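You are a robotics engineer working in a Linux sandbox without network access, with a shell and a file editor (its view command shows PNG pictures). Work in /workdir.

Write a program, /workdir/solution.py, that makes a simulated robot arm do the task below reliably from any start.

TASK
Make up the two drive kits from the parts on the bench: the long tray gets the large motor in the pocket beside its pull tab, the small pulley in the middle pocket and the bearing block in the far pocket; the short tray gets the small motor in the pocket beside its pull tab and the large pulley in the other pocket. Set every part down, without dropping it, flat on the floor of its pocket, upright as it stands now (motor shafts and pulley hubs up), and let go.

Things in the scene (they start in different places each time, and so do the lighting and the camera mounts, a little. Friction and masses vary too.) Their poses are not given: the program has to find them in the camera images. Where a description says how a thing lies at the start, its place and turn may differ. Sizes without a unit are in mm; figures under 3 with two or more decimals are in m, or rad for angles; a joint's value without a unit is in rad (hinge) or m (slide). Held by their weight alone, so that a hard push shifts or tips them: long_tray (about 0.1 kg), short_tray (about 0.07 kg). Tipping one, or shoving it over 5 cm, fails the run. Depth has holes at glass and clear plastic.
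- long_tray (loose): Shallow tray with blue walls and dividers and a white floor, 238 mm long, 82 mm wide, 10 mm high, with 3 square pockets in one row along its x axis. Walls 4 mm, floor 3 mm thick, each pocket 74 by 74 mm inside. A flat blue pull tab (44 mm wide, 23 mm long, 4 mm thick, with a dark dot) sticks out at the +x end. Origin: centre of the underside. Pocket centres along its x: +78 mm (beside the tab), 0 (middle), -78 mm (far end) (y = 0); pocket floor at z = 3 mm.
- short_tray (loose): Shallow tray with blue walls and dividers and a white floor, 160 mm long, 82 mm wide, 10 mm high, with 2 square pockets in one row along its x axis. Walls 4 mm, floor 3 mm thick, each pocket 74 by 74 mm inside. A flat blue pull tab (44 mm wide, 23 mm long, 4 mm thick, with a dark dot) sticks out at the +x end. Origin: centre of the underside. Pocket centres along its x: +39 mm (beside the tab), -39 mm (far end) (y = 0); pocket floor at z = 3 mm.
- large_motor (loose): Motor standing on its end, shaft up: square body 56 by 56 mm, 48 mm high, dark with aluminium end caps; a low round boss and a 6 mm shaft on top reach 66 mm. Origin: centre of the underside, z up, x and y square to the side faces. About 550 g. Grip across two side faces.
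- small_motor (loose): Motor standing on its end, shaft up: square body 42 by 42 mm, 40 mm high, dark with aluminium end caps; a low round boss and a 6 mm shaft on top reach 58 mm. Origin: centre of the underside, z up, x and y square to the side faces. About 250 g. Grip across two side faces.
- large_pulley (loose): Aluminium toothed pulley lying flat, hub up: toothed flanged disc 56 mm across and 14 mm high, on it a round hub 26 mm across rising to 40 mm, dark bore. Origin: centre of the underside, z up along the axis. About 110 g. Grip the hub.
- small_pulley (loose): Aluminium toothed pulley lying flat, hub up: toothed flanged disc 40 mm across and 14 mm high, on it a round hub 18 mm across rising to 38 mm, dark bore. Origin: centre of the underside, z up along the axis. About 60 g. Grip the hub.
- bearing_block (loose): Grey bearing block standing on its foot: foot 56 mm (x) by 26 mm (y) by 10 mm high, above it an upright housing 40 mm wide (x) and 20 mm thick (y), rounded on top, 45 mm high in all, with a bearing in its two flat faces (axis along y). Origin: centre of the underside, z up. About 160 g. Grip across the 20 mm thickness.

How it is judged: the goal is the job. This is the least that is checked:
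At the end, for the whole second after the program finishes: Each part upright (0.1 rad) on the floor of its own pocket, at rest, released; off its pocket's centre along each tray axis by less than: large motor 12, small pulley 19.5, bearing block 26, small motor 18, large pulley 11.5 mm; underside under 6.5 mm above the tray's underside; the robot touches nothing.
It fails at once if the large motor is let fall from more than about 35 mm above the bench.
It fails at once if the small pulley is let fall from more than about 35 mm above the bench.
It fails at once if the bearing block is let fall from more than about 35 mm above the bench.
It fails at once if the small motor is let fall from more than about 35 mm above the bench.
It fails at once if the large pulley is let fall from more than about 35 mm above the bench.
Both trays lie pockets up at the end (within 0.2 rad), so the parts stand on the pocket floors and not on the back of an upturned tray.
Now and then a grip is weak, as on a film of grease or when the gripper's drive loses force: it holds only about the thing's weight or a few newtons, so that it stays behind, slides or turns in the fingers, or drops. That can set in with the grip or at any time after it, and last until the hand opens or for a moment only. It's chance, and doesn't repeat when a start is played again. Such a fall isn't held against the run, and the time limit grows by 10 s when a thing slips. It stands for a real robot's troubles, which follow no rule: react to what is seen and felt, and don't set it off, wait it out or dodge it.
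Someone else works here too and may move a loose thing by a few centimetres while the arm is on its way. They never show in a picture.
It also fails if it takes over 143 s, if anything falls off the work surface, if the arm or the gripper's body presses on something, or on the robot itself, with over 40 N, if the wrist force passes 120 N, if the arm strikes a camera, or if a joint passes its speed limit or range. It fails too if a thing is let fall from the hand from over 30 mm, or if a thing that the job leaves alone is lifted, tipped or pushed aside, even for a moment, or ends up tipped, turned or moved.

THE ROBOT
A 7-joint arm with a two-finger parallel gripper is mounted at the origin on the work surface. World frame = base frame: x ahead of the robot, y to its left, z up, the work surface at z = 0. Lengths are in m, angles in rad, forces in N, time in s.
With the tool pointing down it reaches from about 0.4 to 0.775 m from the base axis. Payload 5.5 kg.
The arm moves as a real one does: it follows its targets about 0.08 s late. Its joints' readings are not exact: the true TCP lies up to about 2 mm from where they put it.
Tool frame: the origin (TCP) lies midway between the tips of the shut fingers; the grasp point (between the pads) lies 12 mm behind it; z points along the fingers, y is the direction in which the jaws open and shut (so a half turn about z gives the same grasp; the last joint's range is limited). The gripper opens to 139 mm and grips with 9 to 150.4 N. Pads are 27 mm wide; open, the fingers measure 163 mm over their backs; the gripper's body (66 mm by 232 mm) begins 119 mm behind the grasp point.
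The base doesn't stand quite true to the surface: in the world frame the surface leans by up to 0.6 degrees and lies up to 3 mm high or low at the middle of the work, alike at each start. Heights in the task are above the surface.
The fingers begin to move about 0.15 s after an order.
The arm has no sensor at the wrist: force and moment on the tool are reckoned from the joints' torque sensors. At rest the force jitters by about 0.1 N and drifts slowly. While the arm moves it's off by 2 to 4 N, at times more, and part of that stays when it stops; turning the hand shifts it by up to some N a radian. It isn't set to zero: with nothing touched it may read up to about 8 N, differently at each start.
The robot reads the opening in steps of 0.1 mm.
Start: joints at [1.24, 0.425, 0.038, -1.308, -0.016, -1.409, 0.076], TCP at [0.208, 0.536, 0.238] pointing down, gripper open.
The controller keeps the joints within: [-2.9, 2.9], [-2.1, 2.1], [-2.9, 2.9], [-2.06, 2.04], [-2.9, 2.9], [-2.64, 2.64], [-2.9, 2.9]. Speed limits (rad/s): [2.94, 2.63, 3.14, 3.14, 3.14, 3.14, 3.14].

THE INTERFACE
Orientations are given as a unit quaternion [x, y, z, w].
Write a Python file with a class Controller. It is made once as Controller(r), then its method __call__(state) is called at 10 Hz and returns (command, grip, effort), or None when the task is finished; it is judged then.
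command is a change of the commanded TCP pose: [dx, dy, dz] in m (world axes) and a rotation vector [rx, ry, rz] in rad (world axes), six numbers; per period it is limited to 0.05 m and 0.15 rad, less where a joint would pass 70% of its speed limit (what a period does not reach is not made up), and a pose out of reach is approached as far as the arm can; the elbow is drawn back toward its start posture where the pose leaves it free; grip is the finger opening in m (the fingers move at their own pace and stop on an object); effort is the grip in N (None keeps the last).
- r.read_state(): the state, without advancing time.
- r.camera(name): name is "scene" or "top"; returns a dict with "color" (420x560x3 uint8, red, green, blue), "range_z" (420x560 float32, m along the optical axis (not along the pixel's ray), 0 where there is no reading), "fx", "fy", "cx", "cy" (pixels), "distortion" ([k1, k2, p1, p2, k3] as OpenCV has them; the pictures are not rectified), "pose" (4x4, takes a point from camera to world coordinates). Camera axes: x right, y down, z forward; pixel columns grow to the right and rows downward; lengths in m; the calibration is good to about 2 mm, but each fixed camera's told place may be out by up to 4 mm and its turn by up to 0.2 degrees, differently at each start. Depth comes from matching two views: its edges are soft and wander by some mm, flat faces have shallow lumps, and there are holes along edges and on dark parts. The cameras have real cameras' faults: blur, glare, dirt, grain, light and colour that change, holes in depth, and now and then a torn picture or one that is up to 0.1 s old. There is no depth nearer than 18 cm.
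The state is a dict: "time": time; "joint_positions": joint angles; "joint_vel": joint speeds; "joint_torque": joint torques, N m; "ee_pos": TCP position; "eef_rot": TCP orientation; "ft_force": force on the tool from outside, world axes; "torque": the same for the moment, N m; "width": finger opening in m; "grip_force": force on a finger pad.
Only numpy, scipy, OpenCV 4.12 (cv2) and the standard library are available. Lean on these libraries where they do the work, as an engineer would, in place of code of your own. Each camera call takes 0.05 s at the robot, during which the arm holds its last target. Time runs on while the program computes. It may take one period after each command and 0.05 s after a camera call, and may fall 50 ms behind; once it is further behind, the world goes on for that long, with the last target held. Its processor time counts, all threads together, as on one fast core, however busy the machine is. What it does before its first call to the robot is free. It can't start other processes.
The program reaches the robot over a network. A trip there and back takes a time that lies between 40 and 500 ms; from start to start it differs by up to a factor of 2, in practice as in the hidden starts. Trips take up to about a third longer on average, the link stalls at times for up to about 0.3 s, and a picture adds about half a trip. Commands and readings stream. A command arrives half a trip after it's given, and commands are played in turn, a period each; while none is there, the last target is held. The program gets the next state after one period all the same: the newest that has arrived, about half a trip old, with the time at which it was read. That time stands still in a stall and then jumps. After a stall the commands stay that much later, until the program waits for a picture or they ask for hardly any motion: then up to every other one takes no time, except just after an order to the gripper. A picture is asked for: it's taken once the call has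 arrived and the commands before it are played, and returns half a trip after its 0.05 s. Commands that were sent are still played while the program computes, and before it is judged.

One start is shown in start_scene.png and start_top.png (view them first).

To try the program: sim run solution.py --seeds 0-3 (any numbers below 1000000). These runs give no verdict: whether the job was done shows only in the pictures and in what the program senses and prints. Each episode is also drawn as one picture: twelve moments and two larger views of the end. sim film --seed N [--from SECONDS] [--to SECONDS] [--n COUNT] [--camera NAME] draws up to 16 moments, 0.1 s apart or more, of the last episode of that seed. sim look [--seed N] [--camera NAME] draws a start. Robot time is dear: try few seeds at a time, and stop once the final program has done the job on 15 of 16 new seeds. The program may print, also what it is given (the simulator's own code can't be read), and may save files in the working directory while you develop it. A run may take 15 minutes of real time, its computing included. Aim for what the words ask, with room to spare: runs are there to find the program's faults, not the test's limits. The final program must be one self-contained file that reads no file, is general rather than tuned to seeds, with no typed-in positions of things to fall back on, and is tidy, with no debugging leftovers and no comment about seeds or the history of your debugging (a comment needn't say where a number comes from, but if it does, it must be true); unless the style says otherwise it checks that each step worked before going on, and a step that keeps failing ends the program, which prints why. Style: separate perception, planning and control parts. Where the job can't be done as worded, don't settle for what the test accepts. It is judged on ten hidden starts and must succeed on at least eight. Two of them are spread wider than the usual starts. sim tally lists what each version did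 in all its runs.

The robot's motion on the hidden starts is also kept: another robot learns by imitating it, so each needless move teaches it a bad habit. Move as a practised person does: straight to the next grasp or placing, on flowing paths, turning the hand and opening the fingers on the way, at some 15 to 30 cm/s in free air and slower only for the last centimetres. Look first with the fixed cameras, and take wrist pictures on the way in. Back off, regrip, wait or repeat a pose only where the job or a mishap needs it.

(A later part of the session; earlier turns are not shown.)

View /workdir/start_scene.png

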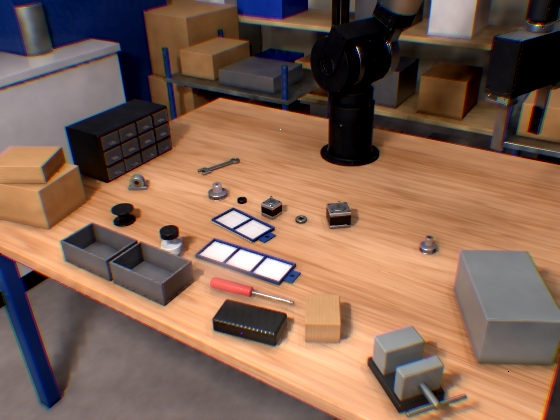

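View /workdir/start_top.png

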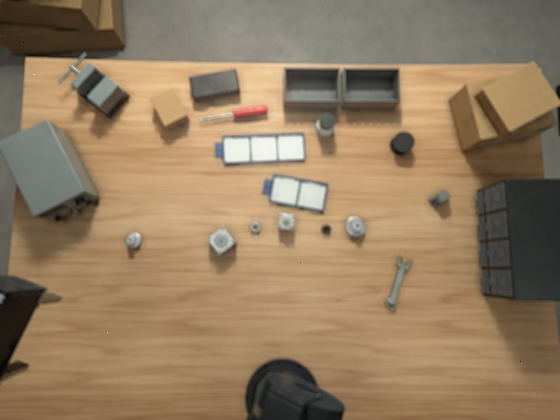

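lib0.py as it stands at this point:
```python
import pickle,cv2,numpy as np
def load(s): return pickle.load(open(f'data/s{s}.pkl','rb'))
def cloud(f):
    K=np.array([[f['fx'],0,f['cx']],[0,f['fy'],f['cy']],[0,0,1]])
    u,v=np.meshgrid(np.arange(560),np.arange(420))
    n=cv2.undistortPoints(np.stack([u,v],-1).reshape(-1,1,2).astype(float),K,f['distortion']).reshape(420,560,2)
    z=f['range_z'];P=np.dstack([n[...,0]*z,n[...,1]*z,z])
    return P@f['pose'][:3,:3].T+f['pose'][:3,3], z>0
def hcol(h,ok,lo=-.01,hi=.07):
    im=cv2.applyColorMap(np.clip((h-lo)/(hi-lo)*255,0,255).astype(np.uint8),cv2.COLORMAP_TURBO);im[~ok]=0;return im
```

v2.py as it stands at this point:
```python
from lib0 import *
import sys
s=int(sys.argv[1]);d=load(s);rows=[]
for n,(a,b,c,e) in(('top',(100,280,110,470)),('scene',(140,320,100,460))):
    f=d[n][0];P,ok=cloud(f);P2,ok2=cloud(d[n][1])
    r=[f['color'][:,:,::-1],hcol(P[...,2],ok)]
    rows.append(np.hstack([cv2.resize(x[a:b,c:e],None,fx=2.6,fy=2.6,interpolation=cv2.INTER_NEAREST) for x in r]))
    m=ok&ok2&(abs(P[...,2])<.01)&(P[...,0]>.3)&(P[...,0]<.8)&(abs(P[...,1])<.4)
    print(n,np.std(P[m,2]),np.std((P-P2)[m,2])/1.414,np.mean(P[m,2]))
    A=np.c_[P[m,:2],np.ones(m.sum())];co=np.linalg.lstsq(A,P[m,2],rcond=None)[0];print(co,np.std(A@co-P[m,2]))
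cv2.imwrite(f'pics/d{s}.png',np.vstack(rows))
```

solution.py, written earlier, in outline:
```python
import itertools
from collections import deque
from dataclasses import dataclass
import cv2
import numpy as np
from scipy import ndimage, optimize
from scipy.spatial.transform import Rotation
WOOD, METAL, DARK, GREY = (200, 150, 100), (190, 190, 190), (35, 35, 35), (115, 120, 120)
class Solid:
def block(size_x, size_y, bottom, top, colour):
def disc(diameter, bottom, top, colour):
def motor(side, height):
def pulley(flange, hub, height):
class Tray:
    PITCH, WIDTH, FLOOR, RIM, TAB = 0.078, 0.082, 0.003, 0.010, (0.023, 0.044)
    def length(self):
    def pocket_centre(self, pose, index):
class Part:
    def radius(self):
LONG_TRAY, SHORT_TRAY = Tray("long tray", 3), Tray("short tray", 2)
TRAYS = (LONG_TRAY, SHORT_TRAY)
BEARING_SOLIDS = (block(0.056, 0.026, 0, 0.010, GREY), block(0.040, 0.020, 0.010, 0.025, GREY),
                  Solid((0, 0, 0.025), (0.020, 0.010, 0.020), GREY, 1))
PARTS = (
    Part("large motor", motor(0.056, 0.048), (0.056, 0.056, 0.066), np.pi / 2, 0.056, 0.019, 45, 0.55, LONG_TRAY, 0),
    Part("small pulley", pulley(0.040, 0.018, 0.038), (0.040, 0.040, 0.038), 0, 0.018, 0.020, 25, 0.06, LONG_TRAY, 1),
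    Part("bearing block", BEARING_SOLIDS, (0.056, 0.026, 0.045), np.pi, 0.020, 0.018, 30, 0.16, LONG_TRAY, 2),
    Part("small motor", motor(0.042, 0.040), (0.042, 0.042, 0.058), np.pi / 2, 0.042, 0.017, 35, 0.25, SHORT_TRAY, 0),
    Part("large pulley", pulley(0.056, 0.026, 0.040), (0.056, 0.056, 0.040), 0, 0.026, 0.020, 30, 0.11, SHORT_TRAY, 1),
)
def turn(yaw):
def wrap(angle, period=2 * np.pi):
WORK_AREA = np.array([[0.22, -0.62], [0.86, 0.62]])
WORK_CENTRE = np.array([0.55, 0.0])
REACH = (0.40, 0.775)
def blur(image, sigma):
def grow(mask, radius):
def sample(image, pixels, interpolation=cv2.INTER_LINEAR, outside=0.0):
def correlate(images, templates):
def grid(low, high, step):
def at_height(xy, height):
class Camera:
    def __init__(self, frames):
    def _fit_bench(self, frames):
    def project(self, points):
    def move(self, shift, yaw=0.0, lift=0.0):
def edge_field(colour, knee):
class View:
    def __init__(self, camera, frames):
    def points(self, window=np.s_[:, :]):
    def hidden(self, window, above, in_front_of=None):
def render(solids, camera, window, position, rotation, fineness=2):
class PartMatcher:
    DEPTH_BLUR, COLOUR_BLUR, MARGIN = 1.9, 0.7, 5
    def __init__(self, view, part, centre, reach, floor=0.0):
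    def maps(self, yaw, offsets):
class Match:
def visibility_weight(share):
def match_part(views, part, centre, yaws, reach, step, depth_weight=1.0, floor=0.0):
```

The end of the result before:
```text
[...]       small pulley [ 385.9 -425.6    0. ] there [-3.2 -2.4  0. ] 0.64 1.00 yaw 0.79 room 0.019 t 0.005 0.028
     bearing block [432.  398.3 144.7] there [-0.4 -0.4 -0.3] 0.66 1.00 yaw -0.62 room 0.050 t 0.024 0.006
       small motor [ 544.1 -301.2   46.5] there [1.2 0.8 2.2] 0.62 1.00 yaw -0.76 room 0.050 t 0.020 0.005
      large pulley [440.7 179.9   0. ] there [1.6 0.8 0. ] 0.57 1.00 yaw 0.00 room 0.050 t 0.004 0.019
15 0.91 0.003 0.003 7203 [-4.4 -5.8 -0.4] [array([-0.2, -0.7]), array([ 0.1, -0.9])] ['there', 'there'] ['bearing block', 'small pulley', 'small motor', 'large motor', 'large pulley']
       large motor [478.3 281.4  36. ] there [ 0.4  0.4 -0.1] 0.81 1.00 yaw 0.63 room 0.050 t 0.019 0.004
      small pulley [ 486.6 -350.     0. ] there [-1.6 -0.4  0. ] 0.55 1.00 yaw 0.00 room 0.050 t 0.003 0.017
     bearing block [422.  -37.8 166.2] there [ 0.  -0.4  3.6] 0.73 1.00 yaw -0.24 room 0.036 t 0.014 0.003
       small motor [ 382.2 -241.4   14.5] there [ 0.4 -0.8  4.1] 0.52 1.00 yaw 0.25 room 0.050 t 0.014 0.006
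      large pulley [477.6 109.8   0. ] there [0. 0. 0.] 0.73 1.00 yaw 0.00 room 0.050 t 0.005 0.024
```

```bash
cd /workdir; cat > t4.py <<'E'
from lib0 import load,hcol
from solution import *
np.set_printoptions(precision=2,suppress=True,linewidth=200)
d=load(4);w=World({'top':d['top'],'scene':d['scene'][:2]});top=w.view('top',d['top']);sc=w.view('scene',d['scene'][:2])
for c in find_blobs(top):
    print(c*1e3,np.array([identify(top,sc,p,c).score for p in PARTS]),np.array([search_part([top],p,c,.012).score for p in PARTS]),relative_brightness(top,c,.025))
ims=[]
for s in (1,3,8,4):
    d=load(s);w=World({'top':d['top'],'scene':d['scene'][:2]})
    im=np.zeros((500,900),'f4');o=w.obstacles()
    for x,y,z in o[np.argsort(o[:,2])]: cv2.circle(im,(int(450-y*650),int(650-x*650)),2,float(z),-1)
    ims.append(hcol(im,im>0,0,.16))
    m=(w.clutter[:,1]<-.5)&(w.clutter[:,0]<.55)&(w.clutter[:,0]>.3);print(np.percentile(w.clutter[m,2],[50,90,99]))
cv2.imwrite('pics/t.png',np.vstack([np.hstack(ims[:2]),np.hstack(ims[2:])]))
E
OMP_NUM_THREADS=1 python3 t4.py; python3 v2.py 4
```

View /workdir/pics/t.png

View /workdir/pics/d4.png

```text
[536.53 125.45] [ 0.74 -1.   -1.   -1.   -1.  ] [ 0.78 -0.23 -0.46  0.16 -0.27] 1.1430508
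[711.83 303.73] [ 0.26 -1.   -1.   -1.   -1.  ] [ 0.29 -0.64 -0.57 -0.23 -0.66] 0.9544889
[454.62 -28.68] [-1.   -1.   -1.    0.27  0.26] [-0.01 -0.43  0.73  0.35  0.27] 0.9100455
[584.07 397.14] [ 0.28 -1.    0.06  0.76  0.03] [ 0.34 -0.16  0.29  0.84  0.34] 1.2875725
[ 522.68 -304.29] [-1.    0.3   0.33  0.23  0.65] [0.03 0.44 0.52 0.39 0.8 ] 1.2538701
[ 357.17 -233.18] [-1.    0.53  0.09  0.24  0.25] [-0.14  0.76  0.31  0.24  0.45] 1.1254152
[751.03 -31.25] [-1.   -1.   -1.   -1.   -0.17] [-0.47 -0.25  0.13 -0.32 -0.17] 0.7451783
[0.16 0.16 0.16]
[0.16 0.16 0.16]
[0.16 0.16 0.17]
[0.16 0.16 0.16]
top 0.003910236536350287 0.002819373267248616 -0.0003139103674119679
[-0.00507617 -0.00716961  0.00234219] 0.003489037213012707
scene 0.004031109395821382 0.0024724731526649603 -0.0004483937191308381
[-0.00445473 -0.00694665  0.00251195] 0.003663591269458887
```

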